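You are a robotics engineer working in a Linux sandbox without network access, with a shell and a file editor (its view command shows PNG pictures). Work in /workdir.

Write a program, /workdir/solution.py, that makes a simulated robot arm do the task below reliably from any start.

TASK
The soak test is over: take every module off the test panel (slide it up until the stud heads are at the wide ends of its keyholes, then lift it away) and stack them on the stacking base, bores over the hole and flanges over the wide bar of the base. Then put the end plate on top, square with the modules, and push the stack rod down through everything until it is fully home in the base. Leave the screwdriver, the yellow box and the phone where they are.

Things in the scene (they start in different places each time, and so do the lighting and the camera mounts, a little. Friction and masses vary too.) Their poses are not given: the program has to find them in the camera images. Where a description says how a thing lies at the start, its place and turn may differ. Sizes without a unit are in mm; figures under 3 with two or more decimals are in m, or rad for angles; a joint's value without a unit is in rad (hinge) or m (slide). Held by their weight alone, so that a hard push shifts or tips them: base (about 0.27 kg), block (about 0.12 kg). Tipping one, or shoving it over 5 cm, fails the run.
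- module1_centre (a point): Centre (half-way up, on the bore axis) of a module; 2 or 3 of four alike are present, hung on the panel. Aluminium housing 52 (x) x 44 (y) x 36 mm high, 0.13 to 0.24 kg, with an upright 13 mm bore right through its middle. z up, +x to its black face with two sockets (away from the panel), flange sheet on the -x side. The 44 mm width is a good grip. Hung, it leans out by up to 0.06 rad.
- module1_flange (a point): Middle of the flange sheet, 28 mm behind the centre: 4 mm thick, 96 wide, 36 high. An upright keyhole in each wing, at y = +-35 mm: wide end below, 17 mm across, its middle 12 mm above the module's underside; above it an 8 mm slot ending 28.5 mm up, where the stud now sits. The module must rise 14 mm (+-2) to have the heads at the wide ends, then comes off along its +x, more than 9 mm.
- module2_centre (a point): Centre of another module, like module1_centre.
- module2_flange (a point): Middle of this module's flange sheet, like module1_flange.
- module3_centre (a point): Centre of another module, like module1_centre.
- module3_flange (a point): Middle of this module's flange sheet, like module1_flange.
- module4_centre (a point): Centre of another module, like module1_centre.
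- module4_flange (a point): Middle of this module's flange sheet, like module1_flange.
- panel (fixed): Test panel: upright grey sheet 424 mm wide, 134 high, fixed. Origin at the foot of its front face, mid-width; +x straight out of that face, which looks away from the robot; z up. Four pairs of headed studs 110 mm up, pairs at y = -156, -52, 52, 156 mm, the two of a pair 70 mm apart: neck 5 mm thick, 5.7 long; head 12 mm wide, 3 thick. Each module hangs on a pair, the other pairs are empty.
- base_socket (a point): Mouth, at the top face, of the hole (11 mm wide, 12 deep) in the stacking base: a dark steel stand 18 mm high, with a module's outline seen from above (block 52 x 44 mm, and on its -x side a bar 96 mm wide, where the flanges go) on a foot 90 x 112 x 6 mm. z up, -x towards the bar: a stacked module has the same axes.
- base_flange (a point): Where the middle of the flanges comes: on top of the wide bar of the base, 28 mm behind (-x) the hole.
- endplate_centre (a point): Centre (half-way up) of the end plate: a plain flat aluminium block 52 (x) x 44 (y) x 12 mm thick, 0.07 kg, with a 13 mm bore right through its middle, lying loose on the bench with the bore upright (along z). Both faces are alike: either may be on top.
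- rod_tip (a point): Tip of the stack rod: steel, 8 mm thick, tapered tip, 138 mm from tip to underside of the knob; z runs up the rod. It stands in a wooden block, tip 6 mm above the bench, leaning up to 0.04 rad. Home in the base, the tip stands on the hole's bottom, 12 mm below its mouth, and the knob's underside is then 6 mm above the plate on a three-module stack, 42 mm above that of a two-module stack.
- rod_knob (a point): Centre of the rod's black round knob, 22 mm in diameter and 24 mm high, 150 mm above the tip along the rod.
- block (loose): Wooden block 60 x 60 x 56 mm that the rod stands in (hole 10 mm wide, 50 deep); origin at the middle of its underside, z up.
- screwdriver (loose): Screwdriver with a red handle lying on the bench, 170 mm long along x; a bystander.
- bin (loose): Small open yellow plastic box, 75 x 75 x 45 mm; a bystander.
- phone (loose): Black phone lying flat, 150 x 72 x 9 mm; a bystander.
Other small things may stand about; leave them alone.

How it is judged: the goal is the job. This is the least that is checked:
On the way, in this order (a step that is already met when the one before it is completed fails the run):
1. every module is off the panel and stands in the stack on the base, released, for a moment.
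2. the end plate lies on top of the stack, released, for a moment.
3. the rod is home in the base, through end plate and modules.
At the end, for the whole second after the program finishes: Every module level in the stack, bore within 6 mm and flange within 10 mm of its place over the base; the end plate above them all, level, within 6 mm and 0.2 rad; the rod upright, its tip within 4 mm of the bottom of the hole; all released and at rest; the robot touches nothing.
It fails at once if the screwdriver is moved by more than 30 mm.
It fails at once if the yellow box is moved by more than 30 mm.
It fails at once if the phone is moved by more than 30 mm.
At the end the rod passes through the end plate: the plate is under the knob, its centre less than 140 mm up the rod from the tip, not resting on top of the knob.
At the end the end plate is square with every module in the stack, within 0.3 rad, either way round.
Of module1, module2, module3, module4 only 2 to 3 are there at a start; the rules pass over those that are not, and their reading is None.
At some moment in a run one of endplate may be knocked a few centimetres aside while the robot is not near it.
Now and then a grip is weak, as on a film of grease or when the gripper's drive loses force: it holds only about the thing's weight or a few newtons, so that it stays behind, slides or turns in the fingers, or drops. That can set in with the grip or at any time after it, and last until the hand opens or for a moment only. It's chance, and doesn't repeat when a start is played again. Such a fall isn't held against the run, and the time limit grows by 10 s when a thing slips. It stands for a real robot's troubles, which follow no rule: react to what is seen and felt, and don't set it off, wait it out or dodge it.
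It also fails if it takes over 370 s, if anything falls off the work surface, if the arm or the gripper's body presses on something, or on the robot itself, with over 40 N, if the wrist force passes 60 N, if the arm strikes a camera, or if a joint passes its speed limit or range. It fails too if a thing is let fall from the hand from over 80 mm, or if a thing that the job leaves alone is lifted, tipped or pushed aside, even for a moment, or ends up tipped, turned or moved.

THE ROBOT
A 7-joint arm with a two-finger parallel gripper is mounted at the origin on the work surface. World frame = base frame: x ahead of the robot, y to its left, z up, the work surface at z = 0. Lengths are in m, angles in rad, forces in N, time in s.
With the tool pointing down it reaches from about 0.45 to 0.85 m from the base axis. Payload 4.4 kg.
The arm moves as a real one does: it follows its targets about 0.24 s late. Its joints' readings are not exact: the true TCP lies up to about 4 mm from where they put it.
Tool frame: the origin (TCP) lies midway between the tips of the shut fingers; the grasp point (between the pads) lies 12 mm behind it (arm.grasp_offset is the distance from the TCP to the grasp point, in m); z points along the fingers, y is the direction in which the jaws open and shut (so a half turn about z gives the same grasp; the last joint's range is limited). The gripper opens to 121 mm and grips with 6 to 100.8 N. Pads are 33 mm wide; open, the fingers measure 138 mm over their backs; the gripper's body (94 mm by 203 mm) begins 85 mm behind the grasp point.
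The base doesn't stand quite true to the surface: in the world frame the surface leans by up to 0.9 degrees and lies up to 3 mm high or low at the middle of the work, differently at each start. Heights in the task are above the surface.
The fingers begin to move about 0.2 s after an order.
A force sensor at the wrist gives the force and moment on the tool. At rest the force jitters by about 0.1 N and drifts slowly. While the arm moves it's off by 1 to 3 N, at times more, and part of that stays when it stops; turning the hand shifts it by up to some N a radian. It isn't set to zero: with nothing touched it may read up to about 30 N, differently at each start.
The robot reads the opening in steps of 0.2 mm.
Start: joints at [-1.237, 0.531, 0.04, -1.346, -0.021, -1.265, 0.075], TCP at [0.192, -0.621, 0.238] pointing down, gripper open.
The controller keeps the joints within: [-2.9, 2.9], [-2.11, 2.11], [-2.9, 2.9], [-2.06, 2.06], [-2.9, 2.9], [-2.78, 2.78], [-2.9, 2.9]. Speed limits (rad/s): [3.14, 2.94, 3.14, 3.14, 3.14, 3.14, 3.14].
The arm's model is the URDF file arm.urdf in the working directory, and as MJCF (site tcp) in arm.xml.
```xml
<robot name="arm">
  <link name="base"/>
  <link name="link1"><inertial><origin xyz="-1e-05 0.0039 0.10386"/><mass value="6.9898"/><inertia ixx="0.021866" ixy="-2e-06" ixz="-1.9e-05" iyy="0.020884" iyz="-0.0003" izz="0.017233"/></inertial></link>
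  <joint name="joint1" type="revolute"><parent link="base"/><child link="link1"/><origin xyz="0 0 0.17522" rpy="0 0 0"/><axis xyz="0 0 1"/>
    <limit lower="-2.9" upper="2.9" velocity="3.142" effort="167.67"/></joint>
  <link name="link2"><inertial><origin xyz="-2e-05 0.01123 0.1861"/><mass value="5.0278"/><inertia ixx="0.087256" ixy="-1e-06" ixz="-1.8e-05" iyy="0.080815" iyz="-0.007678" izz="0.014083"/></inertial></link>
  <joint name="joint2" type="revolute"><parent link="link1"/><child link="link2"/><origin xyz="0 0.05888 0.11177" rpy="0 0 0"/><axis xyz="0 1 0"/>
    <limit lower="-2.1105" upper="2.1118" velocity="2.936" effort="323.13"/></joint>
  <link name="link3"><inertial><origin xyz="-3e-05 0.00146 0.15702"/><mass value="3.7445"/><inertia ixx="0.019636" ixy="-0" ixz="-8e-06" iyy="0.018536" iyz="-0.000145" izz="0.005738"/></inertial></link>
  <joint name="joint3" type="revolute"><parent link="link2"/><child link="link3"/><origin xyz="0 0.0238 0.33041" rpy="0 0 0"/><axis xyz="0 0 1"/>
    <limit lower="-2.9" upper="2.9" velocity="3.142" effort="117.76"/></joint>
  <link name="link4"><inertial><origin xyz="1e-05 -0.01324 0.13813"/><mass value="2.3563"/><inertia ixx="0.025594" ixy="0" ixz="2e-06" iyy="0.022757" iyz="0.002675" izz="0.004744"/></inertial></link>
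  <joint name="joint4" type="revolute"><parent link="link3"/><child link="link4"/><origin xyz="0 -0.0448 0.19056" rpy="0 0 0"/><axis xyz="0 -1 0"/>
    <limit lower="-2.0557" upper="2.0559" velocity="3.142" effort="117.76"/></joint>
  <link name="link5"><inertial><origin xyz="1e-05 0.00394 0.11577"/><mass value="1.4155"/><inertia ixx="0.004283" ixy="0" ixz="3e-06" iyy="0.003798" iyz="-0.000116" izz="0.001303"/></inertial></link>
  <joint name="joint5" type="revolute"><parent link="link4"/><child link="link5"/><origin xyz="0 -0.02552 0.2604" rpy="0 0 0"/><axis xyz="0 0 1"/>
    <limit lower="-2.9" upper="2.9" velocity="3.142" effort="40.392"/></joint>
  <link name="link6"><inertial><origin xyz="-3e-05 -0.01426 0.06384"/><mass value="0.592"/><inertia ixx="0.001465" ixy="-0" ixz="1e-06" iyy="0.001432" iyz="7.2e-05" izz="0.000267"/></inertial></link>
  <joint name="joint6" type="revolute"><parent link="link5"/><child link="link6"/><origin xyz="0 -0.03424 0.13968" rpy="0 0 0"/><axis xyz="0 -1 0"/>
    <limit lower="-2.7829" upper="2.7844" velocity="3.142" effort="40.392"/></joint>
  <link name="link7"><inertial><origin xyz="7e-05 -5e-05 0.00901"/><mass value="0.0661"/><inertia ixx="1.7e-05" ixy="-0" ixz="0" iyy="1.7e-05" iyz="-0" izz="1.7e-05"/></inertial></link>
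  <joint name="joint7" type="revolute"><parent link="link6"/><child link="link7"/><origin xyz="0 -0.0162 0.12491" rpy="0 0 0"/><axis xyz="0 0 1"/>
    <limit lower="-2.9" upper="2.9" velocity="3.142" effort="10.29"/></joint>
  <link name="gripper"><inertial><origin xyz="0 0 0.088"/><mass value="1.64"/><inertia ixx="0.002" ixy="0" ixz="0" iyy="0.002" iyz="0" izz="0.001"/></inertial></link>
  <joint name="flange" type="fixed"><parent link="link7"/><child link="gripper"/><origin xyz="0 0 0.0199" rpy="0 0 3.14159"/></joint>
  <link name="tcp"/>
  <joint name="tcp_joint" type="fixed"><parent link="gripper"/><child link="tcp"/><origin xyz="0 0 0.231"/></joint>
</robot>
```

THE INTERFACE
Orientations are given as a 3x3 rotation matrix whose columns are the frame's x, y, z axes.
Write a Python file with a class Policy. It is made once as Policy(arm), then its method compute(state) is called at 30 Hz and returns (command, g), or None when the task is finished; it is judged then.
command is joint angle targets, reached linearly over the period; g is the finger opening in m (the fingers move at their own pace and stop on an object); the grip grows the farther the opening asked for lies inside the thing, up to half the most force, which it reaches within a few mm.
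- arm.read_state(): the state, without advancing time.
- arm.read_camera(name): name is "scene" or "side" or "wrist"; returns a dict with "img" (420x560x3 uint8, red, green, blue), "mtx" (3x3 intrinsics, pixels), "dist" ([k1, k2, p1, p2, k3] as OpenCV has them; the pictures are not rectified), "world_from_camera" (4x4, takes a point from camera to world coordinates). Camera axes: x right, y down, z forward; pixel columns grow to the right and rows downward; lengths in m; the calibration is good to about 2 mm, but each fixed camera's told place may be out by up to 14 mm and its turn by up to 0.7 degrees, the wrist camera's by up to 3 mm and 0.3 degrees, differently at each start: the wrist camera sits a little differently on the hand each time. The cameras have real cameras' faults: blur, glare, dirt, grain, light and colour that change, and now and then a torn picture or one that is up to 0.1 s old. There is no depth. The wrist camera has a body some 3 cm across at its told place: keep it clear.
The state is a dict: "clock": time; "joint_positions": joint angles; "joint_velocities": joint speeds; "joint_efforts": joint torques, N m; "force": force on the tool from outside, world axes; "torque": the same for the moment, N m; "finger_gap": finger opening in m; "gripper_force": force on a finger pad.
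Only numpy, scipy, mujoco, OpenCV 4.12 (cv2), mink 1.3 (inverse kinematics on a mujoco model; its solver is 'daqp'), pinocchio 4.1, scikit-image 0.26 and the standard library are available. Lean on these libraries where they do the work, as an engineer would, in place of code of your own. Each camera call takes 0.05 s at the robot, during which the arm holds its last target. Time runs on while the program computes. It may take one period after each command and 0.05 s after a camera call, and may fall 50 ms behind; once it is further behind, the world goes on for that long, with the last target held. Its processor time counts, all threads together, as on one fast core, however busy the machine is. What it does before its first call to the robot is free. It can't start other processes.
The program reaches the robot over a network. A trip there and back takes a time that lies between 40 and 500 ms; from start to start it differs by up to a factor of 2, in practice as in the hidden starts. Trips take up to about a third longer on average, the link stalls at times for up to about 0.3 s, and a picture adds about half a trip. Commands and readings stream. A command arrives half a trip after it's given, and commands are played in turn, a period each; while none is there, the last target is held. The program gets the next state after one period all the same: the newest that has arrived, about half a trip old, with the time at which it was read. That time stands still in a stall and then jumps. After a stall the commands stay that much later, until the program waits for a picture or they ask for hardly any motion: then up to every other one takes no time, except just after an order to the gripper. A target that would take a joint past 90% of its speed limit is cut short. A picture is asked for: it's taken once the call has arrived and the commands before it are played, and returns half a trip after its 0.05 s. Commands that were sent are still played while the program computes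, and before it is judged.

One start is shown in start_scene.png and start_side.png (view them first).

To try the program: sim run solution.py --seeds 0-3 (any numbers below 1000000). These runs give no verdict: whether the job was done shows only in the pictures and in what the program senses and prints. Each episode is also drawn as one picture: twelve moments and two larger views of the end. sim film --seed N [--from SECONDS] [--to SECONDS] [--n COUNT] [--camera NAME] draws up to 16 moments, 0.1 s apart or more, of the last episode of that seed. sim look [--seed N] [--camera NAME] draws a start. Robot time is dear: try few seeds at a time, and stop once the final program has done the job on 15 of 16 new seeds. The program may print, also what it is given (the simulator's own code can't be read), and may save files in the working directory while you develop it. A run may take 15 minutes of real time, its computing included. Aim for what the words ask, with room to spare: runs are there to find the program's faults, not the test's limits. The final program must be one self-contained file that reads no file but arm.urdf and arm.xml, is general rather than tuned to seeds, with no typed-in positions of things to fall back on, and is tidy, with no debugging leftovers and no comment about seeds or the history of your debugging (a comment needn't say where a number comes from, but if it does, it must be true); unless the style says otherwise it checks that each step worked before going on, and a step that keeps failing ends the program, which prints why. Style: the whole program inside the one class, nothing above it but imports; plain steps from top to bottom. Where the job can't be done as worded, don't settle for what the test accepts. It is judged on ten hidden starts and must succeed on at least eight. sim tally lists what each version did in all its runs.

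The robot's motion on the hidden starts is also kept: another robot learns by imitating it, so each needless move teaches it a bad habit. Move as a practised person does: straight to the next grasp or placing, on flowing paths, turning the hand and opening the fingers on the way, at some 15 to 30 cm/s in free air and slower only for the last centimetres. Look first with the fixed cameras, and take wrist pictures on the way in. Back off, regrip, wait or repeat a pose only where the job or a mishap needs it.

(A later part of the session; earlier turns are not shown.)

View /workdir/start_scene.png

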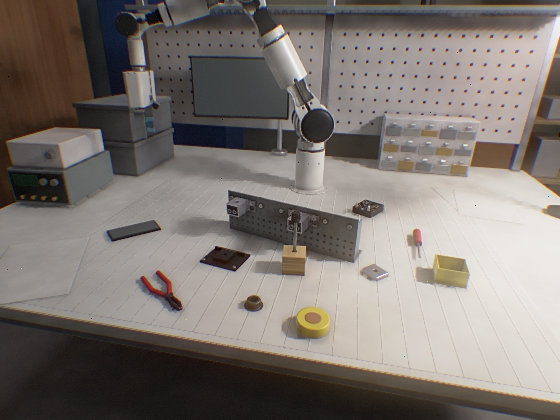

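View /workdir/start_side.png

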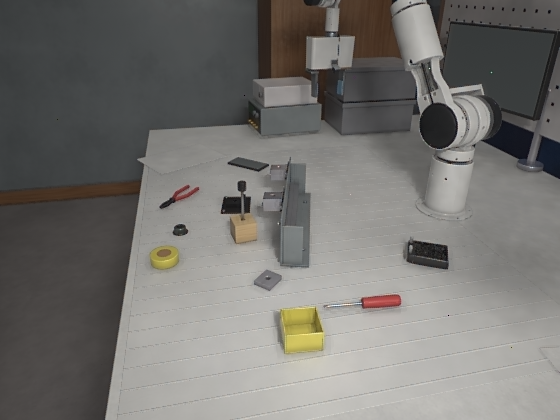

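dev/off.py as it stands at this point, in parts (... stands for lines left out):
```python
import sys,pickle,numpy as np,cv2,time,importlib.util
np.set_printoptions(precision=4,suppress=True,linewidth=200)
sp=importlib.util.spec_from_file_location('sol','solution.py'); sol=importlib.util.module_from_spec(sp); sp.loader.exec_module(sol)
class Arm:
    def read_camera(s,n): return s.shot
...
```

```bash
cd /workdir; cat > dev/src.py <<'E'
import cv2
import mink
import mujoco
import numpy as np
from scipy.spatial.transform import Rotation


class Policy:
    """Stacks the modules and the end plate on the base and pushes the rod home through them.

    The job is a generator that yields one command per period. A pose is (x, y, z, yaw, pitch, roll).
    The hand's pose is that of the TCP with z pointing up the fingers: pitch 0 is straight down,
    and the wrist camera is on its +x side.
    """

    RATE = 30                               # commands per second
    FAST, BRISK, NEAR = 0.27, 0.16, 0.08    # m/s: in free air, leaving a thing, closing in on one
    TURN = 1.3                              # rad/s
    LEAN = 0.053                            # of a module on its studs
    SLOTS = (-0.156, -0.052, 0.052, 0.156)
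    HALF_HEIGHT = {'module': 0.018, 'plate': 0.006}
    TRIES = 6

    def __init__(self, arm):
        self.arm = arm
        self.model = mujoco.MjModel.from_xml_path('arm.xml')
        self.measured = mink.Configuration(self.model)
        self.commanded = mink.Configuration(self.model)
        self.tcp_task = mink.FrameTask('tcp', 'site', 1.0, 1.0)
        self.elbow_task = mink.PostureTask(self.model, [0, 0, 0.05, 0, 0, 0, 0])
        self.elbow_task.set_target(np.zeros(7))
        self.limits = [mink.ConfigurationLimit(self.model)]
        self.flip = np.diag([1.0, -1.0, -1.0, 1.0])
        self.marks = self.build_marks()

        self.state, self.forces = None, []
        self.goal, self.gap = None, None        # the last command, as hand pose and opening
        self.way_out = []                       # legs with which the next travel has to begin
        self.mount, self.mount_error = None, np.zeros(3)
        self.panel = self.base = self.block = self.plate = None
        self.knob = None                        # known once the wrist camera has seen it in the block
        self.bench_points = []
        self.hanging, self.stacked, self.emptied_slot = [], 0, None
        self.load = self.width = self.in_hand = None
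        self.last_seen = None                   # where to look first for a thing that goes missing
        self.blocked_grasps = []
        self.latest = None                      # the last wrist picture
        self.steps = self.job()

    def compute(self, state):
        self.state = state
        self.forces = self.forces[-3:] + [state['force']]
        try:
            return next(self.steps, None)
        except RuntimeError as reason:
            print('Stopped:', reason)
            return None

    # ------------------------------------------------------------------ the job

    def job(self):
        self.commanded.update(self.state['joint_positions'])
        self.goal, self.gap = self.hand(), self.state['finger_gap']
        scene = self.look_round()
        self.calibrate_wrist_camera()
        yield from self.survey_panel(scene)
        while self.hanging:
            yield from self.stack('module', self.hanging[0])
            self.stacked += 1
        yield from self.stack('plate', self.plate)
        for _ in range(self.TRIES):
            if not (yield from self.fetch_rod()):
                continue
            bore = self.find_bore()
            if bore is None:
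                yield from self.replace_plate()
            elif (yield from self.push_rod_home(bore)):
                return
        raise RuntimeError('the rod does not get home')

    def look_round(self):
        """Finds the panel, the base and the block roughly, anywhere within the arm's reach."""
        for _ in range(self.TRIES):
            scene = self.picture('scene')
            panel, a = self.search('panel', scene, (0.55, 0, 0), 0.25, np.arange(-1, 1.01, 0.05), 0.008)[0]
            self.panel = self.fit('panel', scene, panel, (0.02, 0.02, 0.001, 0.1, 0, 0), (5, 3, 2, 2))[0]
            self.base, b = self.search('base', scene, (0.63, 0, 0.018), (0.22, 0.42),
                                       np.arange(-0.9, 0.91, 0.15), 0.005)[0]
            self.block, c = self.search('block side', scene, (0.63, 0, 0), (0.22, 0.42), [0], 0.006)[0]
            self.say('scene', self.panel, a, self.base, b, self.block, c)
            if a > 0.5 and b > 0.4 and c > 0.25:
                return scene
        raise RuntimeError('the scene camera does not show the panel, the base and the block')

    def calibrate_wrist_camera(self):
        """Corrects the camera's told place on the hand by where it sees the open fingers."""
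        half = 1000 * self.state['finger_gap'] / 2
        self.marks['fingers'] = self.pack([
            mark for side in (1, -1) for mark in
            self.edge((-13, side * half, 1.5), (13, side * half, 1.5), (0, -side, 0), 1, 3)
            + self.edge((16.5, side * (half + 3), 1.5), (16.5, side * (half + 7), 1.5), (1, 0, 0), 1, 1)])
        for _ in range(self.TRIES):
            shot = self.arm.read_camera('wrist')
            self.mount = np.linalg.inv(self.matrix(self.hand())) @ shot['world_from_camera']
            view = self.from_hand(self.develop(shot, True))
            rough = self.search('fingers', view, (0, 0, 0), 0.007, [0], 0.001)[0][0]
            fingers, quality = self.fit('fingers', view, rough, (0.002, 0.002, 0.004, 0.003, 0, 0), (4, 3, 2, 2))
            self.say('fingers', fingers, quality)
            if quality > 0.6:
                self.mount_error = fingers[:3]
                return
        raise RuntimeError('the wrist camera does not show the fingers')

    def survey_panel(self, scene):
        """Looks down on the panel on the way in: which studs carry a module, and what lies round it."""
        yield from self.move((self.offset(self.panel, 0.005, 0, 0.31), self.FAST), gap=0.072)
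        yield from self.settle(0.012)
        slots = [self.offset(self.panel, 0.031, y, 0.101) + (0, 0, 0, 0, self.LEAN, 0) for y in self.SLOTS]
        for attempt in range(self.TRIES):
            picture = self.hide_fingers(self.picture('wrist'))
            fits = [self.locate('module', picture, slot, (0.06, 0.04), 0.1, 0.002, 2) for slot in slots]
            self.say('slots', np.array([quality for _, quality in fits]))
            seen = [(slot, pose) for slot, (pose, quality) in zip(slots, fits) if quality > 0.46]
            doubtful = any(0.4 < quality < 0.5 for _, quality in fits)
            if len(seen) in (2, 3) and (attempt > 1 or not doubtful):
                break
        else:
            raise RuntimeError('the wrist camera does not show two or three modules on the panel')

        # The modules show by how much the scene camera is out.
        shift = np.mean([pose - slot for slot, pose in seen], 0)
        self.panel += shift
        for place in (self.base[:2], self.block[:2], scene['camera'][:2, 3]):
            place += shift[:2]
        base, quality = self.locate('base', picture, self.base, 0.04, 0.2, 0.003)
        self.say('shift', shift, 'base', base - self.base, quality)
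        if quality > 0.5:
            self.base[[0, 1, 3]] = base[[0, 1, 3]]
        self.base[2] += shift[2]
        self.hanging = sorted((pose for _, pose in seen), key=lambda pose: self.apart(pose, self.base))

        self.plate = self.find_on_bench('plate', picture)
        if self.plate is None:
            found = self.search('plate', scene, (0.63, 0, 0.006), (0.22, 0.42), np.arange(0, 3.1, 0.26), 0.003, 50)
            scores = [score - self.unevenness(scene, pose) for pose, score in found]
            self.say('scene plate', found[np.argmax(scores)][0], max(scores))
            if max(scores) > 0.33:
                self.plate = found[np.argmax(scores)][0]

    # ------------------------------------------------------------------ modules and end plate

    def stack(self, name, pose):
        """Brings a module or the plate from the given pose (None: unknown) onto the stack."""
        for _ in range(self.TRIES):
            if pose is None:
                pose = yield from self.look_for(name)
            hangs = bool(self.hanging) and pose is self.hanging[0]
            left = len(self.hanging)
            held = yield from (self.unhook() if hangs else self.pick_up(name, pose))
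            if held and (yield from self.set_down(name)):
                return
            pose = self.hanging[0] if hangs and len(self.hanging) == left else None
        raise RuntimeError(f'the {name} does not get onto the stack')

    def unhook(self):
        """Grips the first hanging module, slides it up and draws it off the stud heads."""
        yield from self.travel(self.offset(self.hanging[0], -0.006, 0, 0.04), gap=0.072)
        module = yield from self.sight(lambda view: self.locate('module', view, self.hanging[0], 0.014, 0.05, 0.0015))
        if module is None:
            self.last_seen = self.emptied_slot = self.hanging.pop(0)
            return False
        self.say('module', module, module - self.hanging[0])
        self.hanging[0] = module
        self.bench_points.append(module[:3] - (0, 0, 0.101))
        grasp = self.offset(module, -0.002, 0, -0.004)
        raised = grasp + (0, 0, 0.014, 0, 0, 0)
        out = np.array([np.cos(grasp[3]), np.sin(grasp[3]), 0, 0, 0, 0])
        yield from self.move((self.offset(grasp, 0, 0, 0.005), self.NEAR), (grasp, 0.03), gap=0.056)
        if (yield from self.grip('module', module, [0.044])):
            if not (yield from self.move((raised - (0, 0, 0.002, 0, 0, 0), 0.04), (raised, 0.012), stop=self.weak)):
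                if not (yield from self.creep(raised + 0.008 * out, 0.014, 0.005, 10, self.weak)):
                    self.emptied_slot = self.hanging.pop(0)
                    self.way_out = [(raised + 0.015 * out, 0.04), (raised + 0.03 * out, 0.1)]
                    return True
                self.say('JAM or weak', self.state['gripper_force'])
                yield from self.move((raised, 0.02))
        self.say('SLIP at studs')
        yield from self.release(0.072)
        return False

    def plan_grasp(self, name, thing):
        """Chooses the side, tilt and place of the grip that keep the hand clear with the least turning."""
        options, half = [], self.HALF_HEIGHT[name]
        for quarter in range(-8, 9, 1 if name == 'plate' else 4):
            yaw = thing[3] + quarter * np.pi / 2
            if abs(yaw - np.arctan2(thing[1], thing[0])) > 2.75:
                continue
            for tilt in (0, 0.25, -0.25, 0.5, -0.5) + (0.7,) * (name == 'module'):
                tips = 0.014 if name == 'module' else 0.0035 + 0.015 * abs(np.sin(tilt))
                for along in (0, 0.012, -0.012) if name == 'plate' else (0, 0.008):
                    grasp = self.offset(np.array([*thing[:3], yaw, 0, 0]), along, 0, tips - half)
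                    grasp[4] = tilt
                    effort = abs(yaw - self.goal[3]) + 4 * abs(tilt) + 70 * abs(along)
                    effort += 8 * sum(np.linalg.norm(grasp[3:] - other[3:]) < 0.3 for other in self.blocked_grasps)
                    options.append((effort, grasp, 0.052 if quarter % 2 else 0.044))
        best = (np.inf,)
        for effort, grasp, width in sorted(options, key=lambda option: option[0]):
            if effort < best[0]:
                path = [grasp, self.offset(grasp, 0, 0, 0.025)]
                room, core = (self.clearance(path, width + 0.018, thick).min() for thick in (0.047, 0.032))
                cost = effort + 150 * max(0.006 - room, 0) + 1000 * max(0.008 - core, 0)
                best = min(best, (cost, grasp, width, room, core), key=lambda option: option[0])
        self.say('grasp', best)
        return best[1:3]

    def pick_up(self, name, thing):
        """Grips a module or the plate that lies loose, looking at it on the way in."""
        self.last_seen = thing
        on_bench = thing[2] < self.seat(name)[2] - 0.009
        if on_bench:
            thing[2] = self.bench(thing) + self.HALF_HEIGHT[name] if name == 'plate' else thing[2]
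        grasp, width = self.plan_grasp(name, thing)
        hover = self.offset(np.array([*thing[:3], grasp[3], 0, 0]), -0.025, 0, 0.075)
        while self.clearance([hover], width + 0.04)[0] < 0.015:
            hover[2] += 0.01
        yield from self.travel(hover, gap=width + 0.04)
        if name == 'plate' and on_bench:
            thing = yield from self.sight(lambda view: self.find_plate(view, thing, 0.09), 0.38)
        else:
            thing = yield from self.sight(lambda view: self.locate(name, view, thing, 0.012, 0.2, 0.002, depth=0.002))
        if thing is None:
            return False
        self.say('loose', thing, thing - self.last_seen)
        self.last_seen = thing
        grasp, width = self.plan_grasp(name, thing)
        descent = [(self.offset(grasp, 0, 0, 0.006), 0.06), (grasp, 0.025)]
        if (yield from self.travel(self.offset(grasp, 0, 0, 0.035), descent, width + 0.018, self.pressed(10))):
            self.say('BLOCKED')
            self.blocked_grasps.append(grasp)
            self.way_out = [(self.offset(self.goal, 0, 0, 0.04), self.NEAR)]
            return False
        if not (yield from self.grip(name, thing, [0.044, 0.052] if name == 'plate' else [0.044])):
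            self.blocked_grasps += [] if self.weak() and not self.lost() else [grasp]
            yield from self.release(width + 0.02)
            return False
        if self.width != width:
            self.in_hand = self.pose(self.matrix(self.in_hand) @ self.matrix((0, 0, 0, np.pi / 2, 0, 0)))
        self.way_out = [(self.offset(grasp, 0, 0, 0.055 if on_bench else 0.015), 0.14)]
        return True

    def seat(self, name):
        """Where the next module, or the plate, belongs."""
        return self.base + (0, 0, 0.036 * self.stacked + self.HALF_HEIGHT[name], 0, 0, 0)

    def set_down(self, name):
        """Carries the load over the stack, lines it up by a picture, lowers it until felt and lets go."""
        turns = [np.array([0, 0, 0, turn, 0, 0]) for turn in ((0, np.pi) if name == 'plate' else (0,))]
        turn = min(turns, key=lambda turn: self.turning(self.hand_for(self.seat(name) + turn)))
        if not (yield from self.carry(self.hand_for(self.seat(name) + turn, 0.03), name == 'plate')):
            return False
        steady = self.line_up()
        seat = self.seat(name) + turn
        self.last_seen = seat
        if steady:
            legs = (self.hand_for(seat, 0.012), self.NEAR), (self.hand_for(seat, 0.002), 0.035)
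        else:
            legs = (self.hand_for(seat, 0.016), self.NEAR),
        touched = yield from self.move(*legs, stop=self.pressed(8))
        if not touched:
            speed, lead = (0.006, 0.003) if steady else (0.01, 0.005)
            touched = yield from self.creep(self.hand_for(seat, -0.007), speed, lead, 3.5, self.lost)
        early = (self.hand() - self.hand_for(seat))[2]
        self.say('touch', touched, early)
        if touched and steady and name == 'module' and abs(early) < 0.004:
            self.base[2] += early / (1 + self.stacked)
        yield from self.release(self.width + 0.022)
        seat = self.seat(name) + turn
        for _ in range(2):
            placed, quality = self.locate(name, self.picture('wrist'), seat, 0.01, 0, 0.001, depth=0.001)
            self.say('placed', placed - seat, quality)
            if name == 'plate':
                good = quality > 0.33 and self.apart(placed, seat) < 0.004
            else:
                good = quality > 0.5 and self.apart(placed, seat) < 0.0022
            if good and abs(placed - seat)[2] < 0.004 and abs(placed - seat)[3] < 0.1:
                return True
        return False

    def line_up(self):
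        """Measures the base and the load's place in the hand. False if the load has slid in the fingers."""
        for _ in range(self.TRIES):
            picture = self.picture('wrist')
            load = picture['hand'] @ self.matrix(self.in_hand)
            view = self.hide(self.hide_fingers(picture), load, (-0.03, -0.024, -0.018), (0.03, 0.024, 0.018))
            base, quality = self.locate('base', view, self.base, 0.04, 0.25, 0.002)
            self.say('base', base - self.base, quality)
            if self.stacked or quality > 0.42:
                break
        else:
            raise RuntimeError('the wrist camera does not show the base')
        if not self.stacked:
            self.base = base
        elif quality > 0.5 and self.apart(base, self.base) > 0.004:
            self.base[[0, 1, 3]] = base[[0, 1, 3]]

        view = self.from_hand(picture)
        held, quality = self.fit(self.load, view, self.in_hand, (0.001, 0.0003, 0.0007, 0, 0, 0))
        self.say('held', held - self.in_hand, quality)
        if quality > (0.55 if self.load == 'module' else 0.3) and np.linalg.norm((held - self.in_hand)[:3]) < 0.002:
            self.in_hand = held
            return True
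        slides = (0, 0.005, 0.01, 0.015) if self.load == 'module' else (0,)
        held, quality = max((self.locate(self.load, view, self.in_hand - (0, 0, slide, 0, 0, 0), (0.012, 0.001), 0,
                                         0.001) for slide in slides), key=lambda fit: fit[1])
        self.say('SLID', held - self.in_hand, quality)
        if quality > 0.45:
            self.in_hand[[0, 2]] = held[[0, 2]]
        return False

    # ------------------------------------------------------------------ the rod

    def fetch_rod(self):
        """Takes the rod out of the block, or off the bench if it fell, and brings it over the stack."""
        yaw, knob = self.goal[3], None
        if self.knob is None or self.apart(self.last_seen, self.block) < 0.04 or self.goal[2] < 0.16:
            yield from self.travel(self.offset(np.array([*self.block[:2], 0.2, yaw, 0, 0]), -0.04, 0, 0), gap=0.06)
            knob = yield from self.find_knob_in_block()
        if knob is None:
            knob = yield from self.look_for('rod')
            grasp, tip, yaw = self.plan_lying_rod(knob)
            descent = [(self.offset(grasp, 0, 0, 0.006), 0.06), (grasp, 0.025)]
            if (yield from self.travel(self.offset(grasp, 0, 0, 0.04), descent, 0.042, self.pressed(10))):
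                self.way_out = [(self.offset(self.goal, 0, 0, 0.04), self.NEAR)]
                return False
            way_out = [(grasp + (0, 0, 0.06, 0, 0, 0), 0.1), (grasp + (0, 0, 0.19, 0, 0, 0), self.FAST)]
        else:
            # The rod leans about the middle of the block's hole; the hand takes the same lean.
            axis = Rotation.from_euler('z', -yaw).apply(knob[:3] - self.block[:3] - (0, 0, 0.031))
            knob = np.array([*knob[:3], yaw, axis[0] / axis[2], -axis[1] / axis[2]])
            grasp, tip = self.offset(knob, 0, 0, -0.011), self.offset(knob, 0, 0, -0.15)
            yield from self.move((self.offset(grasp, 0, 0, 0.035), self.BRISK),
                                 (self.offset(grasp, 0, 0, 0.005), self.NEAR), (grasp, 0.03), gap=0.038)
            way_out = [(self.offset(grasp, 0, 0, 0.03), 0.1), (self.offset(grasp, 0, 0, 0.085), self.BRISK)]
        if not (yield from self.grip('rod', tip, [0.021])):
            yield from self.release(0.05)
            return False
        self.way_out = way_out
        above = self.offset(np.array([*self.seat('plate')[:3], yaw, 0, 0]), -0.012, 0, 0.03)
        return (yield from self.carry(self.hand_for(above), True))

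    def find_knob_in_block(self):
        self.block[2] = self.bench(self.block)
        block = yield from self.sight(
            lambda view: self.locate('block', view, self.block, 0.045, np.pi / 4, 0.002, 2, 0.0005), 0.3)
        if block is None:
            raise RuntimeError('the wrist camera does not show the block')
        knob, quality = self.locate('knob', self.latest, block + (0, 0, 0.156, 0, 0, 0), 0.012, 0, 0.001, depth=0)
        self.say('block', block - self.block, 'knob', knob - block, quality)
        self.block, self.knob = block, knob
        return knob if quality > 0.45 else None

    def plan_lying_rod(self, knob):
        """A slanting grip on the knob, so that the hand can stand the rod up by slanting the other way."""
        slope = 0.055
        tip = self.offset(np.array([*knob[:4], slope - np.pi / 2, 0]), 0, 0, -0.15)
        self.width, options = 0.021, []
        for slant in (0.75, 0.55, 0.95, 0.35):
            grasp = self.offset(knob, 0.0155 * np.cos(slant), 0, 0.0155 * np.sin(slant) - 0.008)
            grasp[3:5] = self.unwind(grasp), -slant
            if self.reachable([self.offset(grasp, 0, 0, 0.1), grasp]):
                options.append((min(self.clearance([grasp], 0.042, 0.04)[0], 0.01), slant, grasp))
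        if not options:
            raise RuntimeError('the rod lies where the hand cannot take it')
        _, slant, grasp = max(options, key=lambda option: option[0])
        for turn in sorted(np.arange(-5.4, 5.5, 0.3), key=abs):
            knob = np.array([*self.base[:2], self.base[2] + 0.14, grasp[3] + turn, np.pi / 2 - slope - slant, 0])
            path = [grasp + (0, 0, 0.19, 0, 0, 0), knob + (0, 0, 0.17, 0, 0, 0), knob]
            if abs(self.unwind(knob) - knob[3]) < 1 and self.clearance([knob], 0.05)[0] > 0.003 and self.reachable(path):
                self.say('lying', grasp, knob)
                return grasp, tip, knob[3]
        raise RuntimeError('the hand cannot stand the rod up over the stack')

    def find_bore(self):
        """The mouth of the plate's bore, or None if the plate no longer lies square on the stack."""
        seat = self.seat('plate')
        for _ in range(2):
            picture = self.picture('wrist')
            held = self.offset(self.in_hand, 0, 0, 0.15)
            if abs(self.in_hand[4]) < 0.2:
                self.say('knob in hand', self.locate('knob', self.from_hand(picture), held, 0.005, 0, 0.001))
            rod = picture['hand'] @ self.matrix(self.in_hand)
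            self.latest = self.hide(self.hide_fingers(picture), rod, (-0.005, -0.005, -0.002), (0.005, 0.005, 0.14))
            plate, quality = self.locate('plate', self.latest, seat, 0.012, 0.1, 0.001, depth=0.001)
            self.say('bore', plate - seat, quality)
            if self.bare_module(self.latest) is not None:
                return None
            if quality > 0.38 and self.apart(plate, seat) < 0.0045 and abs(plate - seat)[3] < 0.12:
                return plate[:3] + (0, 0, 0.006)
        return None

    def replace_plate(self):
        """Stands the rod back in the block and puts the plate back where it was knocked from."""
        self.say('RETURN ROD')
        plate = self.find_anywhere('plate', self.latest)
        mouth = self.block[:3] + (0, 0, 0.056)
        self.way_out = [(self.goal + (0, 0, 0.005, 0, 0, 0), self.NEAR)]
        if (yield from self.carry(self.hand_for(self.upright(mouth), 0.02), False)):
            if not (yield from self.enter_hole(mouth)):
                raise RuntimeError('the rod does not go back into the block')
            yield from self.move((self.hand_for(self.upright(mouth), -0.046), self.NEAR), stop=self.pressed(10))
            yield from self.settle(0.004)
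            yield from self.release(0.05)
            self.last_seen = self.block
        rod, self.last_seen = self.last_seen, self.base
        yield from self.stack('plate', plate)
        self.last_seen = rod

    def upright(self, place):
        """The held rod's pose with its tip at a place, upright, without turning the hand."""
        return np.array([*place[:3], self.goal[3], 0, 0])

    def enter_hole(self, mouth):
        """Feels the tip into a hole. If it lands beside it the rod has swung in the fingers, along the pads."""
        gripped = self.in_hand
        for swing in (0, 0.035, -0.035, 0.07, -0.07, 0.105, -0.105):
            knob = self.offset(gripped, 0, 0, 0.15) + (0, 0, 0, 0, swing, 0)
            self.in_hand = self.offset(knob, 0, 0, -0.15)
            hole = self.upright(mouth)
            yield from self.move((self.hand_for(hole, 0.012), self.NEAR), (self.hand_for(hole, 0.003), 0.035))
            if not (yield from self.creep(self.hand_for(hole, -0.01), 0.012, 0.0055, 6, self.lost)):
                return True
            self.say('ROD hits mouth', swing, (self.hand() - self.hand_for(hole))[2])
            if self.lost():
                return False
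            yield from self.move((self.goal + (0, 0, 0.008, 0, 0, 0), self.NEAR))
        return False

    def push_rod_home(self, bore):
        bottom = self.upright([*(bore[:2] + self.base[:2]) / 2, self.base[2] - 0.012])
        slanted = abs(self.in_hand[4]) > 0.3
        home = False
        if (yield from self.enter_hole(bore)):
            for nudge in ((0, 0), (0.003, 0), (-0.003, 0), (0, 0.003), (0, -0.003)):
                aim = bottom + (*nudge, 0, 0, 0, 0)
                approach = [(self.hand_for(aim, 0.028), self.NEAR)] * (nudge == (0, 0))
                felt = yield from self.move(*approach, (self.hand_for(aim, 0.016 if slanted else 0.013), 0.04), stop=self.pressed(10))
                if not felt and not slanted:
                    felt = yield from self.creep(self.hand_for(aim, -0.009), 0.011, 0.0055, 6, self.lost)
                short = (self.hand() - self.hand_for(aim))[2]
                self.say('bottom', felt, short)
                home = felt and abs(short) < 0.004 and not self.weak()
                if home or not felt or self.weak():
                    break
                yield from self.move((self.goal + (0, 0, 0.006, 0, 0, 0), self.NEAR))
        elif not self.lost():
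            raise RuntimeError('the rod does not go into the end plate')
        self.last_seen = self.base
        yield from self.settle(0.003)
        yield from self.release(0.05)

        # Look at the knob from above. Unless the bottom was felt, press on it with shut fingers.
        top = np.array([*self.base[:2], self.base[2] + 0.15, self.goal[3], 0, 0])
        yield from self.move(*self.way_out, (top + (0, 0, 0.033, 0, 0, 0), self.BRISK))
        knob = yield from self.sight(lambda view: self.locate('knob', view, top - (0, 0, 0.012, 0, 0, 0), 0.012, 0, 0.001, depth=0))
        self.say('END', home, None if knob is None else knob - self.base)
        if knob is None or home:
            return knob is not None
        top[:2] = knob[:2]
        yield from self.move((top + (0, 0, 0.02, 0, 0, 0), 0.03), gap=0.002)
        felt = yield from self.creep(top - (0, 0, 0.009, 0, 0, 0), 0.011, 0.0055, 8)
        short = (self.hand() - top)[2]
        self.say('PRESSED', felt, short)
        yield from self.move((top + (0, 0, 0.04, 0, 0, 0), self.BRISK))
        yield from self.settle(0.005)
        if not felt or short > 0.005:
            raise RuntimeError('the rod sticks short of home')
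        return True

    # ------------------------------------------------------------------ things that have gone astray

    def look_for(self, name):
        """Looks down from above, first where the thing was last, then over the bench before the panel."""
        self.say('LOOK FOR', name, self.last_seen)
        spots = [self.base if self.last_seen is None else self.last_seen]
        spots += [self.offset(self.panel, x, y, 0) for x, y in
                  ((0.1, 0), (0.12, 0.2), (0.26, 0.15), (0.26, -0.15), (0.12, -0.2), (0.02, -0.2), (0.02, 0.2))]
        for spot in spots:
            view = self.offset(np.array([*spot[:2], 0.27, self.panel[3], 0, 0]), -0.02, 0, 0)
            view[:2] *= np.clip(np.linalg.norm(view[:2]), 0.42, 0.78) / np.linalg.norm(view[:2])
            yield from self.travel(view, gap=0.12)
            yield from self.settle(0.005)
            pose = self.find_anywhere(name, self.hide_fingers(self.picture('wrist')))
            if pose is not None:
                return pose
        raise RuntimeError(f'the {name} is nowhere to be seen lying as it can be gripped')

    def find_anywhere(self, name, picture):
        if name == 'module' and self.emptied_slot is not None:
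            pose, quality = self.locate(name, picture, self.emptied_slot, 0.015, 0.1, 0.002)
            self.say('  on slot?', quality)
            if quality > 0.48:
                self.hanging.insert(0, pose)
                return pose
        if name != 'rod':
            below = self.bare_module(picture) if name == 'plate' else None
            yaws = self.base[3] + np.arange(-np.pi / 2, np.pi / 2, 0.1)
            for rough, _ in self.search(name, picture, self.seat(name), 0.045, yaws, 0.002, 4):
                pose, quality = self.fit(name, picture, rough, (0.003, 0.003, 0.001, 0.1, 0, 0))
                self.say('  on stack?', pose, quality)
                if quality > 0.5 and (below is None or self.apart(pose, below) > 0.009):
                    return pose
        return self.find_on_bench(name, picture)

    def find_on_bench(self, name, picture):
        for module in self.hanging:
            picture = self.hide(picture, self.matrix(module), (-0.03, -0.022, -0.018), (0.026, 0.022, 0.018))
        if self.stacked:
            picture = self.hide(picture, self.matrix(self.base), (-0.026, -0.022, 0), (0.026, 0.022, 0.036 * self.stacked))
        middle, span = picture['camera'][:2, 3], (0.22, 0.33)
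        if name == 'plate':
            pose, quality = self.find_plate(picture, (*middle, self.bench(middle) + 0.006), span)
            self.say('  on bench?', pose, quality)
            return pose if quality > 0.4 else None
        if name == 'rod':
            near, yaws, step = (*middle, self.bench(middle) + 0.011), np.arange(0, 2 * np.pi, 0.05), 0.003
        else:
            near, yaws, step = (*middle, self.bench(middle) + 0.02), np.arange(0, np.pi, 0.1), 0.002
        spread = (0.004, 0.004, 0.001 if name == 'rod' else 0.006, 0.1, 0, 0)
        pose, quality = max((self.fit(name, picture, rough, spread, (4, 3, 2, 1.5))
                             for rough, _ in self.search(name, picture, near, span, yaws, step, 6)), key=lambda fit: fit[1])
        self.say('  on bench?', pose, quality)
        if quality < 0.46:
            return None
        if name == 'rod':
            return pose
        return max((pose, pose + (0, 0, 0, np.pi, 0, 0)), key=lambda way: self.contrast('flange', picture, way, 0.002))

    def find_plate(self, picture, near, span):
        """The likeliest plate lying on the bench: the right edges, a plain top and a plain bench round it."""
        rated = []
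        for rough, _ in self.search('plate', picture, near[:3], span, np.arange(0, np.pi, 0.13), 0.0025, 16):
            rough[2] = self.bench(rough) + 0.006
            if self.unevenness(picture, rough) < 0.5:
                pose, quality = self.fit('plate', picture, rough, (0.003, 0.003, 0.0007, 0.1, 0, 0))
                quality += self.contrast('plate', picture, pose, 0.0018) - self.unevenness(picture, pose)
                rated.append((pose, quality / 2))
        return max(rated, key=lambda fit: fit[1], default=(None, 0))

    def bare_module(self, picture):
        """The top module's pose if its corner screws show, which the plate covers when it is in place."""
        pose, quality = self.locate('screws', picture, self.seat('module') - (0, 0, 0.036, 0, 0, 0), 0.006, 0.1, 0.001, depth=0.001)
        self.say('  screws', quality)
        return pose if quality > 0.46 else None

    def bench(self, place):
        """The bench's height at a place: a gently leaning plane through the modules' and the base's heights."""
        points = np.array([*self.bench_points, self.base[:3] - (0, 0, 0.018)])
        middle = points.mean(0)
        spread = points - middle
        slope = np.linalg.solve(spread[:, :2].T @ spread[:, :2] + 0.01 * np.eye(2), spread[:, :2].T @ spread[:, 2])
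        return middle[2] + slope @ (place[:2] - middle[:2])

    # ------------------------------------------------------------------ feeling and gripping

    def hand(self):
        self.measured.update(self.state['joint_positions'])
        return self.pose(self.measured.get_transform_frame_to_world('tcp', 'site').as_matrix() @ self.flip)

    def pressed(self, limit):
        """A test of whether the force has changed by more than the limit since now."""
        rest = np.mean(self.forces, 0)
        return lambda: np.linalg.norm(np.mean(self.forces[-2:], 0) - rest) > limit

    def weak(self):
        return self.state['gripper_force'] < 10

    def lost(self):
        return self.state['finger_gap'] < self.width - 0.0025

    def grip(self, name, thing, widths):
        """Shuts the fingers on a thing. True if they stop firmly at one of its widths."""
        self.load, self.width, self.gap = name, min(widths), min(widths) - 0.005
        self.in_hand = self.pose(np.linalg.inv(self.matrix(self.goal)) @ self.matrix(thing))
        self.last_seen = self.goal
        pressed = self.pressed(20)
        for _ in range(int(1.2 * self.RATE)):
            yield self.command(self.goal + (0, 0, 0.001 * (name != 'module' and pressed()), 0, 0, 0))
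            if self.state['gripper_force'] > 20 or self.lost():
                break
        self.width = min(widths, key=lambda width: abs(self.state['finger_gap'] - width))
        self.say('grip', self.state['finger_gap'], self.state['gripper_force'])
        return abs(self.state['finger_gap'] - self.width) < 0.0025 and not self.weak()

    def release(self, gap):
        self.load, self.gap = None, gap
        for _ in range(2 * self.RATE):
            yield self.command(self.goal)
            if self.state['finger_gap'] > self.width + 0.001 and self.state['gripper_force'] < 1:
                break
        self.way_out = [(self.offset(self.goal, 0, 0, 0.04), self.BRISK)]

    def carry(self, end, can_put_back):
        """Travels with the load. False, with the fingers open, if it is lost or the grip fails at the outset."""
        start = self.goal

        def slipping():
            if not self.lost():
                self.last_seen = self.hand()
            return self.lost() or (can_put_back and self.weak() and np.linalg.norm((self.goal - start)[:3]) < 0.03)

        if not (yield from self.travel(end, stop=slipping)):
            yield from self.settle(0.004, slipping)
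            if not self.lost():
                return True
        self.say('SLIP', self.load, self.state['finger_gap'], self.state['gripper_force'], self.last_seen)
        if not self.lost():
            yield from self.move((start + (0, 0, 0.001, 0, 0, 0), 0.04))
        yield from self.release(self.width + 0.025)
        return False

    # ------------------------------------------------------------------ moving

    def solve(self, joints, pose):
        self.tcp_task.set_target(mink.SE3.from_matrix(self.matrix(pose) @ self.flip))
        for _ in range(2):
            step = mink.solve_ik(joints, [self.tcp_task, self.elbow_task], 1, 'daqp', 1e-6, limits=self.limits)
            joints.integrate_inplace(step, 1)

    def command(self, pose):
        self.goal = np.array(pose)
        self.solve(self.commanded, pose)
        return self.commanded.q, self.gap

    def reachable(self, path):
        """Whether the arm can follow a path from where it is, well short of being stretched out."""
        joints = mink.Configuration(self.model, self.commanded.q)
        for start, end in zip([self.goal, *path], path):
            for pose in np.linspace(start, end, 9)[1:]:
                self.solve(joints, pose)
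            if np.linalg.norm(self.tcp_task.compute_error(joints)) > 0.001 or joints.q[3] > -0.4:
                return False
        return True

    def track(self, legs, blend):
        """One pose per period along legs of (pose, speed), with corners, start and stop smoothed."""
        poses = [self.goal]
        for pose, speed in legs:
            change = pose - poses[-1]
            seconds = max(np.linalg.norm(change[:3]) / speed, np.linalg.norm(change[3:]) / self.TURN)
            poses += list(np.linspace(poses[-1], pose, int(np.ceil(seconds * self.RATE)) + 1)[1:])
        window = np.hanning(blend + 2)[1:-1]
        padded = np.pad(poses, ((blend - 1, blend - 1), (0, 0)), 'edge')
        return np.lib.stride_tricks.sliding_window_view(padded, blend, 0) @ (window / window.sum())

    def move(self, *legs, gap=None, stop=None):
        """Follows the legs in one flowing move, setting the fingers on the way. True if it was stopped."""
        start, leaving, self.way_out = self.goal, bool(self.way_out), []
        for pose in self.track(legs, int(np.clip(50 * max(speed for _, speed in legs), 3, 13)))[1:]:
            if gap and (not leaving or np.linalg.norm((pose - start)[:3]) > 0.02):
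                self.gap = gap
            if stop and stop():
                if not (self.load and self.weak()):     # it has run into something: return to where it was felt
                    felt = self.hand()
                    felt[3] = self.goal[3] + (felt[3] - self.goal[3] + np.pi) % (2 * np.pi) - np.pi
                    yield self.command(felt)
                return True
            yield self.command(pose)
        return False

    def creep(self, end, speed, lead, limit, stop=None):
        """Moves straight until a force is felt (True). The command never gets more than lead ahead
        of the reported hand, which bounds the force however late the link is."""
        pressed, start = self.pressed(limit), self.goal
        length = np.linalg.norm((end - start)[:3]) + 1e-9
        way, sent = (end - start) / length, 0
        for _ in range(int(self.RATE * (3 + length / 0.004))):
            done = (self.hand() - start)[:3] @ way[:3]
            if pressed() or (stop and stop()):
                yield self.command(start + min(done, sent) * way)
                return True
            if sent >= length:
                break
            sent = min(sent + speed / self.RATE, max(done, 0) + lead, length)
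            yield self.command(start + sent * way)
        return False

    def travel(self, end, then=(), gap=None, stop=None):
        """Takes the shortest route, straight or arched, that keeps the hand and its load clear."""
        start = self.way_out[-1][0] if self.way_out else self.goal
        routes = [[]]
        for rise in np.arange(0, 0.17, 0.02):
            for share in (0.35, 0.15, 0):
                vias = np.array([start + share * (end - start), end + share * (start - end)])
                vias[:, 2] = max(start[2], end[2]) + rise
                routes.append(vias)
        routes.sort(key=lambda vias: np.linalg.norm(np.diff([start, *vias, end], axis=0)[:, :3], axis=1).sum())
        opening, ends = max(gap or 0, self.gap), np.array([self.goal, end])
        room_at_ends = self.clearance(ends, opening)
        best = (-np.inf, None)
        for vias in routes:
            legs = self.way_out + [(pose, self.FAST) for pose in (*vias, end)]
            track = self.track(legs, 19)[::2]       # blended more widely, as the arm's lag does
            away = np.linalg.norm(track[:, None, :2] - ends[:, :2], axis=2)
            wanted = np.minimum((room_at_ends - 0.004 + 0.2 * away).min(1), 0.018)
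            spare = (self.clearance(track, opening) - wanted).min()
            if spare > min(best[0] + 0.002, 0):
                best = (spare, legs)
            if spare > 0:
                break
        if best[0] < 0: self.say('no clear route', room_at_ends, best[0])
        return (yield from self.move(*best[1], *then, gap=gap, stop=stop))

    def settle(self, within, stop=None):
        for _ in range(self.RATE):
            if np.linalg.norm((self.hand() - self.goal)[:3]) < within or (stop and stop() and self.lost()):
                return
            yield self.command(self.goal)

    def clearance(self, poses, gap, thick=0.047):
        """For each hand pose, how far the hand and its load stay from the things standing on the bench."""
        def grid(xs, ys, zs):
            return np.stack(np.meshgrid(xs, ys, zs), -1).reshape(-1, 3)

        points = [grid(np.linspace(-thick, thick, 5), np.linspace(-0.102, 0.102, 11), [0.097]),
                  grid([-thick, thick], np.linspace(-0.102, 0.102, 11), [0.13, 0.165])]
        for z, back in ((0, 0.009), (0.03, 0.013), (0.06, 0.02)):
            points.append(grid([-0.017, 0, 0.017], [-gap / 2 - back, gap / 2 + back], [z]))
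        if self.load:
            shape = {'module': np.vstack([grid([-0.03, 0, 0.03], [-0.022, 0, 0.022], [-0.018]),
                                          grid([-0.03], [-0.048, 0.048], [-0.018])]),
                     'plate': grid([-0.026, 0, 0.026], [-0.022, 0, 0.022], [-0.006]),
                     'rod': grid([0], [0], np.linspace(0, 0.12, 5))}[self.load]
            points.append(Rotation.from_euler('ZYX', self.in_hand[3:]).apply(shape) + self.in_hand[:3])
        poses = np.array(poses)
        turns = Rotation.from_euler('ZYX', poses[:, 3:]).as_matrix()
        points = np.vstack(points) @ turns.transpose(0, 2, 1) + poses[:, None, :3]

        height, doubt = 0.036 * self.stacked, 0.012 * (self.knob is None)
        boxes = [(self.panel, (-0.045, -0.212), (0.003, 0.212, 0.134)),
                 (self.panel, (0, -0.197), (0.009, 0.197, 0.116)),
                 (self.block, (-0.03 - doubt,) * 2, (0.03 + doubt, 0.03 + doubt, 0.056)),
                 (self.base, (-0.051, -0.056), (0.039, 0.056, -0.012)),
                 (self.base, (-0.026, -0.022), (0.03, 0.022, height)),
                 (self.base, (-0.032, -0.048), (-0.026, 0.048, height))]
        boxes += [(module, (-0.03, -0.022), (0.03, 0.022, 0.018)) for module in self.hanging]
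        if self.load != 'rod':
            boxes.append((self.block, (-0.016 - doubt,) * 2, (0.016 + doubt, 0.016 + doubt, 0.168)))
        room = np.full(len(poses), np.inf)
        for pose, low, high in boxes:
            frame = self.matrix(pose)
            local = (points - frame[:3, 3]) @ frame[:3, :3]
            outside = np.maximum(np.array([*low, -1]) - local, local - high)
            distance = np.linalg.norm(np.maximum(outside, 0), axis=2) + np.minimum(outside.max(2), 0)
            room = np.minimum(room, distance.min(1))
        return room

    # ------------------------------------------------------------------ poses

    @staticmethod
    def matrix(pose):
        frame = np.eye(4)
        frame[:3, :3] = Rotation.from_euler('ZYX', pose[3:]).as_matrix()
        frame[:3, 3] = pose[:3]
        return frame

    @staticmethod
    def pose(frame):
        return np.array([*frame[:3, 3], *Rotation.from_matrix(frame[:3, :3]).as_euler('ZYX')])

    @staticmethod
    def apart(a, b):
        return np.linalg.norm(a[:2] - b[:2])

    @staticmethod
    def unwind(hand):
        """The hand's yaw, give or take whole turns, that is nearest to the middle of the last joint's range."""
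        bearing = np.arctan2(hand[1], hand[0])
        return bearing + (hand[3] - bearing + np.pi) % (2 * np.pi) - np.pi

    def offset(self, pose, x, y, z):
        """A pose shifted along its own axes."""
        return np.array([*(self.matrix(pose) @ (x, y, z, 1))[:3], *pose[3:]])

    def hand_for(self, load, rise=0):
        """The hand's pose that puts its load at a pose, or so much above it."""
        hand = self.pose(self.matrix(load + (0, 0, rise, 0, 0, 0)) @ np.linalg.inv(self.matrix(self.in_hand)))
        hand[3] = self.unwind(hand)
        return hand

    def turning(self, hand):
        """How far the hand has to turn to get to a pose, and much more if the last joint cannot."""
        return abs(hand[3] - self.goal[3]) + 10 * (abs(hand[3] - np.arctan2(hand[1], hand[0])) > 2.7)

    # ------------------------------------------------------------------ what things look like
    # A mark is four points along a piece of an edge (in mm), their outward normals, a sign
    # (1: darker inside, -1: brighter inside, 0: either) and a weight.

    @staticmethod
    def edge(start, end, outward, sign, pieces=2, weight=1.0):
        points = np.linspace(start, end, 4 * pieces + 2)[1:-1].reshape(pieces, 4, 3)
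        return [(piece, np.tile(outward, (4, 1)), sign, weight) for piece in points]

    @staticmethod
    def ring(centre, radius, sign, pieces=4, weight=1.0):
        angle = (np.arange(4 * pieces) - 1.5) * np.pi / (2 * pieces)
        normals = np.stack([np.cos(angle), np.sin(angle), 0 * angle], -1).reshape(pieces, 4, 3)
        return [(centre + radius * piece, piece, sign, weight) for piece in normals]

    def rectangle(self, back, front, half, z, *style):
        return (self.edge((front, -half, z), (front, half, z), (1, 0, 0), *style)
                + self.edge((back, -half, z), (back, half, z), (-1, 0, 0), *style)
                + self.edge((back, half, z), (front, half, z), (0, 1, 0), *style)
                + self.edge((back, -half, z), (front, -half, z), (0, -1, 0), *style))

    @staticmethod
    def pack(marks):
        points, normals, signs, weights = (np.array(part, float) for part in zip(*marks))
        return points / 1000, normals, signs, weights

    def build_marks(self):
        edge, ring, rectangle = self.edge, self.ring, self.rectangle
        screws = [mark for x in (-22, 22) for y in (-18, 18) for mark in ring((x, y, 18), 2.1, 1)]
        marks = {
            'panel': (edge((0, -212, 134), (0, 212, 134), (0, 0, 1), 1, 5)
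                      + edge((0, -212, 0), (0, 212, 0), (0, 0, -1), 1, 5)
                      + edge((0, 212, 0), (0, 212, 134), (0, 1, 0), 1, 2, 1.5)
                      + edge((0, -212, 0), (0, -212, 134), (0, -1, 0), 1, 2, 1.5)),
            'module': rectangle(-26, 26, 22, 18, 0, 2, 0.4) + ring((0, 0, 18), 6.8, 0, 4, 0.5) + screws,
            'screws': screws,
            'flange': [mark for side in (1, -1) for x, out in ((-26, 1), (-30, -1))
                       for mark in edge((x, side * 26, 18), (x, side * 47, 18), (out, 0, 0), 1)],
            'base': (rectangle(-50.6, 38.6, 55.6, -12, 1, 3) + ring((0, 0, 0), 5.5, 1)
                     + ring((30.8, 47.7, -10), 4.4, -1, 4, 0.5) + ring((30.8, -47.7, -10), 4.4, -1, 4, 0.5)),
            'plate': rectangle(-26, 26, 22, 6, 0) + ring((0, 0, 6), 6.8, 1, 4, 1.5),
            'block': rectangle(-30, 30, 30, 56, 1),
            'block side': (edge((30, -30, 0), (30, 30, 0), (0, 0, -1), 1)
                           + edge((-30, -30, 56), (-30, 30, 56), (0, 0, 1), 1)
                           + edge((0, 32, 0), (0, 32, 56), (0, 1, 0), 1)
                           + edge((0, -32, 0), (0, -32, 56), (0, -1, 0), 1)),
            'knob': ring((0, 0, 12), 11, 1, 8),
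            'rod': (rectangle(-12, 12, 11, 0, 1, 1, 1.5)        # lying: origin in the knob, x towards the tip
                    + edge((15, 4, -1), (145, 4, -7), (0, 1, 0), 0, 4)
                    + edge((15, -4, -1), (145, -4, -7), (0, -1, 0), 0, 4)),
        }
        return {name: self.pack(parts) for name, parts in marks.items()}

    # ------------------------------------------------------------------ pictures

    def picture(self, camera):
        return self.develop(self.arm.read_camera(camera), camera == 'wrist')

    def develop(self, shot, on_hand):
        """Rectifies a shot into log brightness and a channel in which wood is dark. NaN is out of sight."""
        image = cv2.undistort(shot['img'], shot['mtx'], shot['dist'])
        grey = cv2.cvtColor(image, cv2.COLOR_RGB2GRAY)
        median = cv2.medianBlur(grey, 3)
        grey = np.where(cv2.absdiff(grey, median) > 25, median, grey).astype(np.float32)
        grey = np.log(cv2.GaussianBlur(grey, (0, 0), 0.7) + 15)
        colour = np.log(cv2.GaussianBlur(image, (0, 0), 1.0).astype(np.float32) + 15)
        bench = np.s_[:280:4, ::4] if on_hand else np.s_[200:280:4, ::4]
        colour -= np.median(colour[bench], (0, 1))
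        red, yellow = 1.5 * (colour[..., 0] - colour[..., 1]), colour[..., 1] - colour[..., 2]
        wood = -np.clip(np.minimum(red, yellow) - 0.4 * np.abs(red - yellow), 0, 0.3)
        picture = {'grey': grey, 'wood': wood, 'level': np.median(grey[bench]),
                   'mtx': shot['mtx'], 'camera': shot['world_from_camera'].copy()}
        if on_hand:
            grey[284:] = wood[284:] = np.nan        # the gripper's body
            picture['hand'] = shot['world_from_camera'] @ np.linalg.inv(self.mount)
            picture['camera'][:3, 3] -= picture['hand'][:3, :3] @ self.mount_error
        return picture

    @staticmethod
    def from_hand(picture):
        """The same picture, giving poses in the hand's frame."""
        return picture | {'camera': np.linalg.inv(picture['hand']) @ picture['camera']}

    def hide(self, picture, frame, low, high):
        """Blanks out a box."""
        corners = np.stack(np.meshgrid(*zip(low, high)), -1).reshape(-1, 3) @ frame[:3, :3].T + frame[:3, 3]
        outline = cv2.convexHull(np.rint(self.project(picture, corners)).astype(np.int32))
        return picture | {key: cv2.fillConvexPoly(picture[key].copy(), outline, np.nan) for key in ('grey', 'wood')}

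    def hide_fingers(self, picture):
        half = self.state['finger_gap'] / 2
        for side in (1, -1):
            picture = self.hide(picture, picture['hand'], (-0.018, side * (half - 0.001), 0),
                                (0.018, side * (half + 0.010), 0.1))
        return picture

    @staticmethod
    def project(picture, points):
        camera = picture['camera']
        seen = (points - camera[:3, 3]) @ (camera[:3, :3] @ picture['mtx'].T)
        return seen[..., :2] / seen[..., 2:]

    def pixels(self, picture, pose, points):
        frame = self.matrix(pose)
        return self.project(picture, points @ frame[:3, :3].T + frame[:3, 3])

    @staticmethod
    def sample(picture, name, pixels):
        image = picture['wood' if name.startswith('block') else 'grey']
        flat = pixels.reshape(len(pixels), -1, 2).astype(np.float32)
        return cv2.remap(image, flat, None, cv2.INTER_LINEAR, borderValue=np.nan).reshape(pixels.shape[:-1])

    # ------------------------------------------------------------------ finding things in pictures

    def sight(self, find, enough=0.45):
        """Takes a wrist picture as the hand comes to rest, and more if find makes nothing of it."""
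        yield from self.settle(0.004)
        for _ in range(3):
            self.latest = self.hide_fingers(self.picture('wrist'))
            pose, quality = find(self.latest)
            self.say('  sight', quality)
            if quality > enough:
                return pose
        return None

    def locate(self, name, picture, near, span, turn, step, count=1, depth=0.005):
        """The best fit within span (m) and turn (rad) of a pose, with its quality."""
        yaws = near[3] + np.linspace(-turn, turn, 2 * int(np.ceil(turn / (35 * step))) + 1)
        fits = [self.fit(name, picture, rough, (0.003, 0.003, depth, 0.06, 0, 0))
                for rough, _ in self.search(name, picture, near, span, yaws, step, count)]
        return max(fits, key=lambda fit: fit[1])

    def search(self, name, picture, near, span, yaws, step, count=1):
        """Scores a thing's marks over a level grid of places and yaws; gives the best (pose, score) pairs."""
        points, normals, signs, weights = self.marks[name]
        tilt = near[4:] if len(near) == 6 else (0, 0)
        pairs = np.stack([points + step * normals, points - step * normals])
        pairs = pairs @ Rotation.from_euler('YX', tilt).as_matrix().T
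        margin = int(np.linalg.norm(pairs[..., :2], axis=-1).max() / step) + 2
        nx, ny = (np.ones(2) * span / step).astype(int)
        xs = near[0] + step * np.arange(-nx - margin, nx + margin + 1)
        ys = near[1] + step * np.arange(-ny - margin, ny + margin + 1)

        # With the picture laid out on a plane for each height, moving the thing is shifting a window.
        heights, layer = np.unique(step * np.rint(pairs[..., 2] / step), return_inverse=True)
        grid = np.stack(np.meshgrid(near[2] + heights, xs, ys, indexing='ij'), -1)[..., [1, 2, 0]]
        planes = np.array([self.sample(picture, name, self.project(picture, plane)) for plane in grid])
        windows = np.lib.stride_tricks.sliding_window_view(planes, (2 * nx + 1, 2 * ny + 1), (1, 2))
        scores = np.zeros((len(yaws), 2 * nx + 1, 2 * ny + 1), np.float32)
        for score, yaw in zip(scores, yaws):
            cells = np.rint(pairs @ Rotation.from_euler('z', yaw).as_matrix().T / step).astype(int) + margin
            for k, (sign, weight) in enumerate(zip(signs.tolist(), (weights / weights.sum()).tolist())):
                outer, inner = windows[layer[:, k], cells[:, k, :, 0], cells[:, k, :, 1]].mean(1)
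                score += weight * self.vote(sign * (outer - inner) if sign else np.abs(outer - inner), 0.15)

        found, near_cells = [], int(0.02 / step)
        for _ in range(count):
            k, i, j = np.unravel_index(scores.argmax(), scores.shape)
            found.append((np.array([xs[i + margin], ys[j + margin], near[2], yaws[k], *tilt]), scores[k, i, j]))
            alike = np.abs(np.sin(np.array(yaws) - yaws[k])) < 0.6
            scores[alike, max(i - near_cells, 0):i + near_cells + 1, max(j - near_cells, 0):j + near_cells + 1] = -1
        return found

    @staticmethod
    def vote(contrast, typical):
        """Lets every mark count about the same, however strong its edge; one out of sight counts nothing."""
        contrast = np.where(np.isnan(contrast), 0, contrast)
        return np.maximum(contrast / (np.abs(contrast) + typical), -0.1)

    def contrast(self, name, picture, pose, across):
        points, normals, signs, weights = self.marks[name]
        outer, inner = (self.sample(picture, name, self.pixels(picture, pose, points + side * normals)).mean(1)
                        for side in (across, -across))
        return np.average(self.vote(np.where(signs, signs * (outer - inner), np.abs(outer - inner)), 0.08), weights=weights)

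    def fit(self, name, picture, start, spread, reach=(3, 2, 1.5, 1.5)):
        """Pulls a thing's marks onto the nearest edges (within reach, in pixels) by robust least squares.
        Spread is how far each part of the pose may stray. Gives the pose and a quality from 0 to 1."""
        points, normals, signs, weights = self.marks[name]
        pose, spread = np.array(start), np.array(spread) + 1e-9
        at = self.pixels(picture, pose, points)
        across = self.pixels(picture, pose, points + 1e-4 * normals) - at
        across /= np.linalg.norm(across, axis=-1, keepdims=True)
        slope = np.stack([((self.pixels(picture, pose + nudge, points) - at) * across).sum(-1).mean(1) / 1e-5
                          for nudge in 1e-5 * np.eye(6)], 1)
        for limit in reach:
            offsets = np.arange(-limit - 0.75, limit + 0.8, 0.25)
            lines = self.pixels(picture, pose, points)[:, :, None] + offsets[:, None] * across[:, :, None]
            profile = np.exp(self.sample(picture, name, lines).mean(1))
            rise = (profile[:, 6:] - profile[:, :-6]) / profile.mean(1, keepdims=True)
            seen = np.isfinite(rise).all(1)
            rise = np.nan_to_num(np.where(signs[:, None], signs[:, None] * rise, np.abs(rise)))
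            peak = np.maximum(rise.max(1), 1e-6)
            crest = np.maximum(rise / peak[:, None] - 0.7, 1e-9)
            error = (crest * offsets[3:-3]).sum(1) / crest.sum(1)
            trust = weights * peak / (peak + 0.06)
            change = np.zeros(6)
            for _ in range(4):
                weight = trust / (1 + ((error - slope @ change) / (0.35 * limit)) ** 2) / 0.3 ** 2
                change = np.linalg.solve(slope.T @ (weight[:, None] * slope) + np.diag(spread ** -2),
                                         slope.T @ (weight * error) - (pose - start) / spread ** 2)
            pose += change
        agreement = trust * np.exp(-((error - slope @ change) / 0.8) ** 2)
        return pose, agreement.sum() / max(weights[seen].sum(), 0.55 * weights.sum())

    def unevenness(self, picture, plate):
        """How far a supposed plate is from having a plain, light top with plain, light bench round it."""
        circle = np.concatenate([piece for piece, *_ in self.ring((0, 0, 0), 1, 0, 6)])
        rings = plate[:3] + np.array([0.015 * circle + (0, 0, 0.006), 0.052 * circle - (0, 0, 0.006)])
        top, bench = (ring[np.isfinite(ring)] for ring in self.sample(picture, 'plate', self.project(picture, rings)))
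        if len(top) < 16 or len(bench) < 10:
            return 1
        return (top.std() + np.median(np.abs(bench - np.median(bench)))
                + max(picture['level'] - np.median(top) - 0.5, 0) + max(picture['level'] - np.median(bench) - 0.3, 0))
E
python - <<'E'
w=open('dev/wrap.py').read()
w=w.replace("    def develop(","    def say(s, *a): print(f\"{s.state['clock']:.1f}\", *[round(float(x),4) if isinstance(x,(float,np.floating)) else x for x in a])\n    def develop(")
open('dev/wrap.py','w').write(w)
E
sed -i 's#cat solution.py#cat dev/src.py#' dev/run.sh; sed -i "s#'solution.py'#'dev/src.py'#; s/calibrate_wrist()/calibrate_wrist_camera()/" dev/off.py
time dev/run.sh 14-17
```

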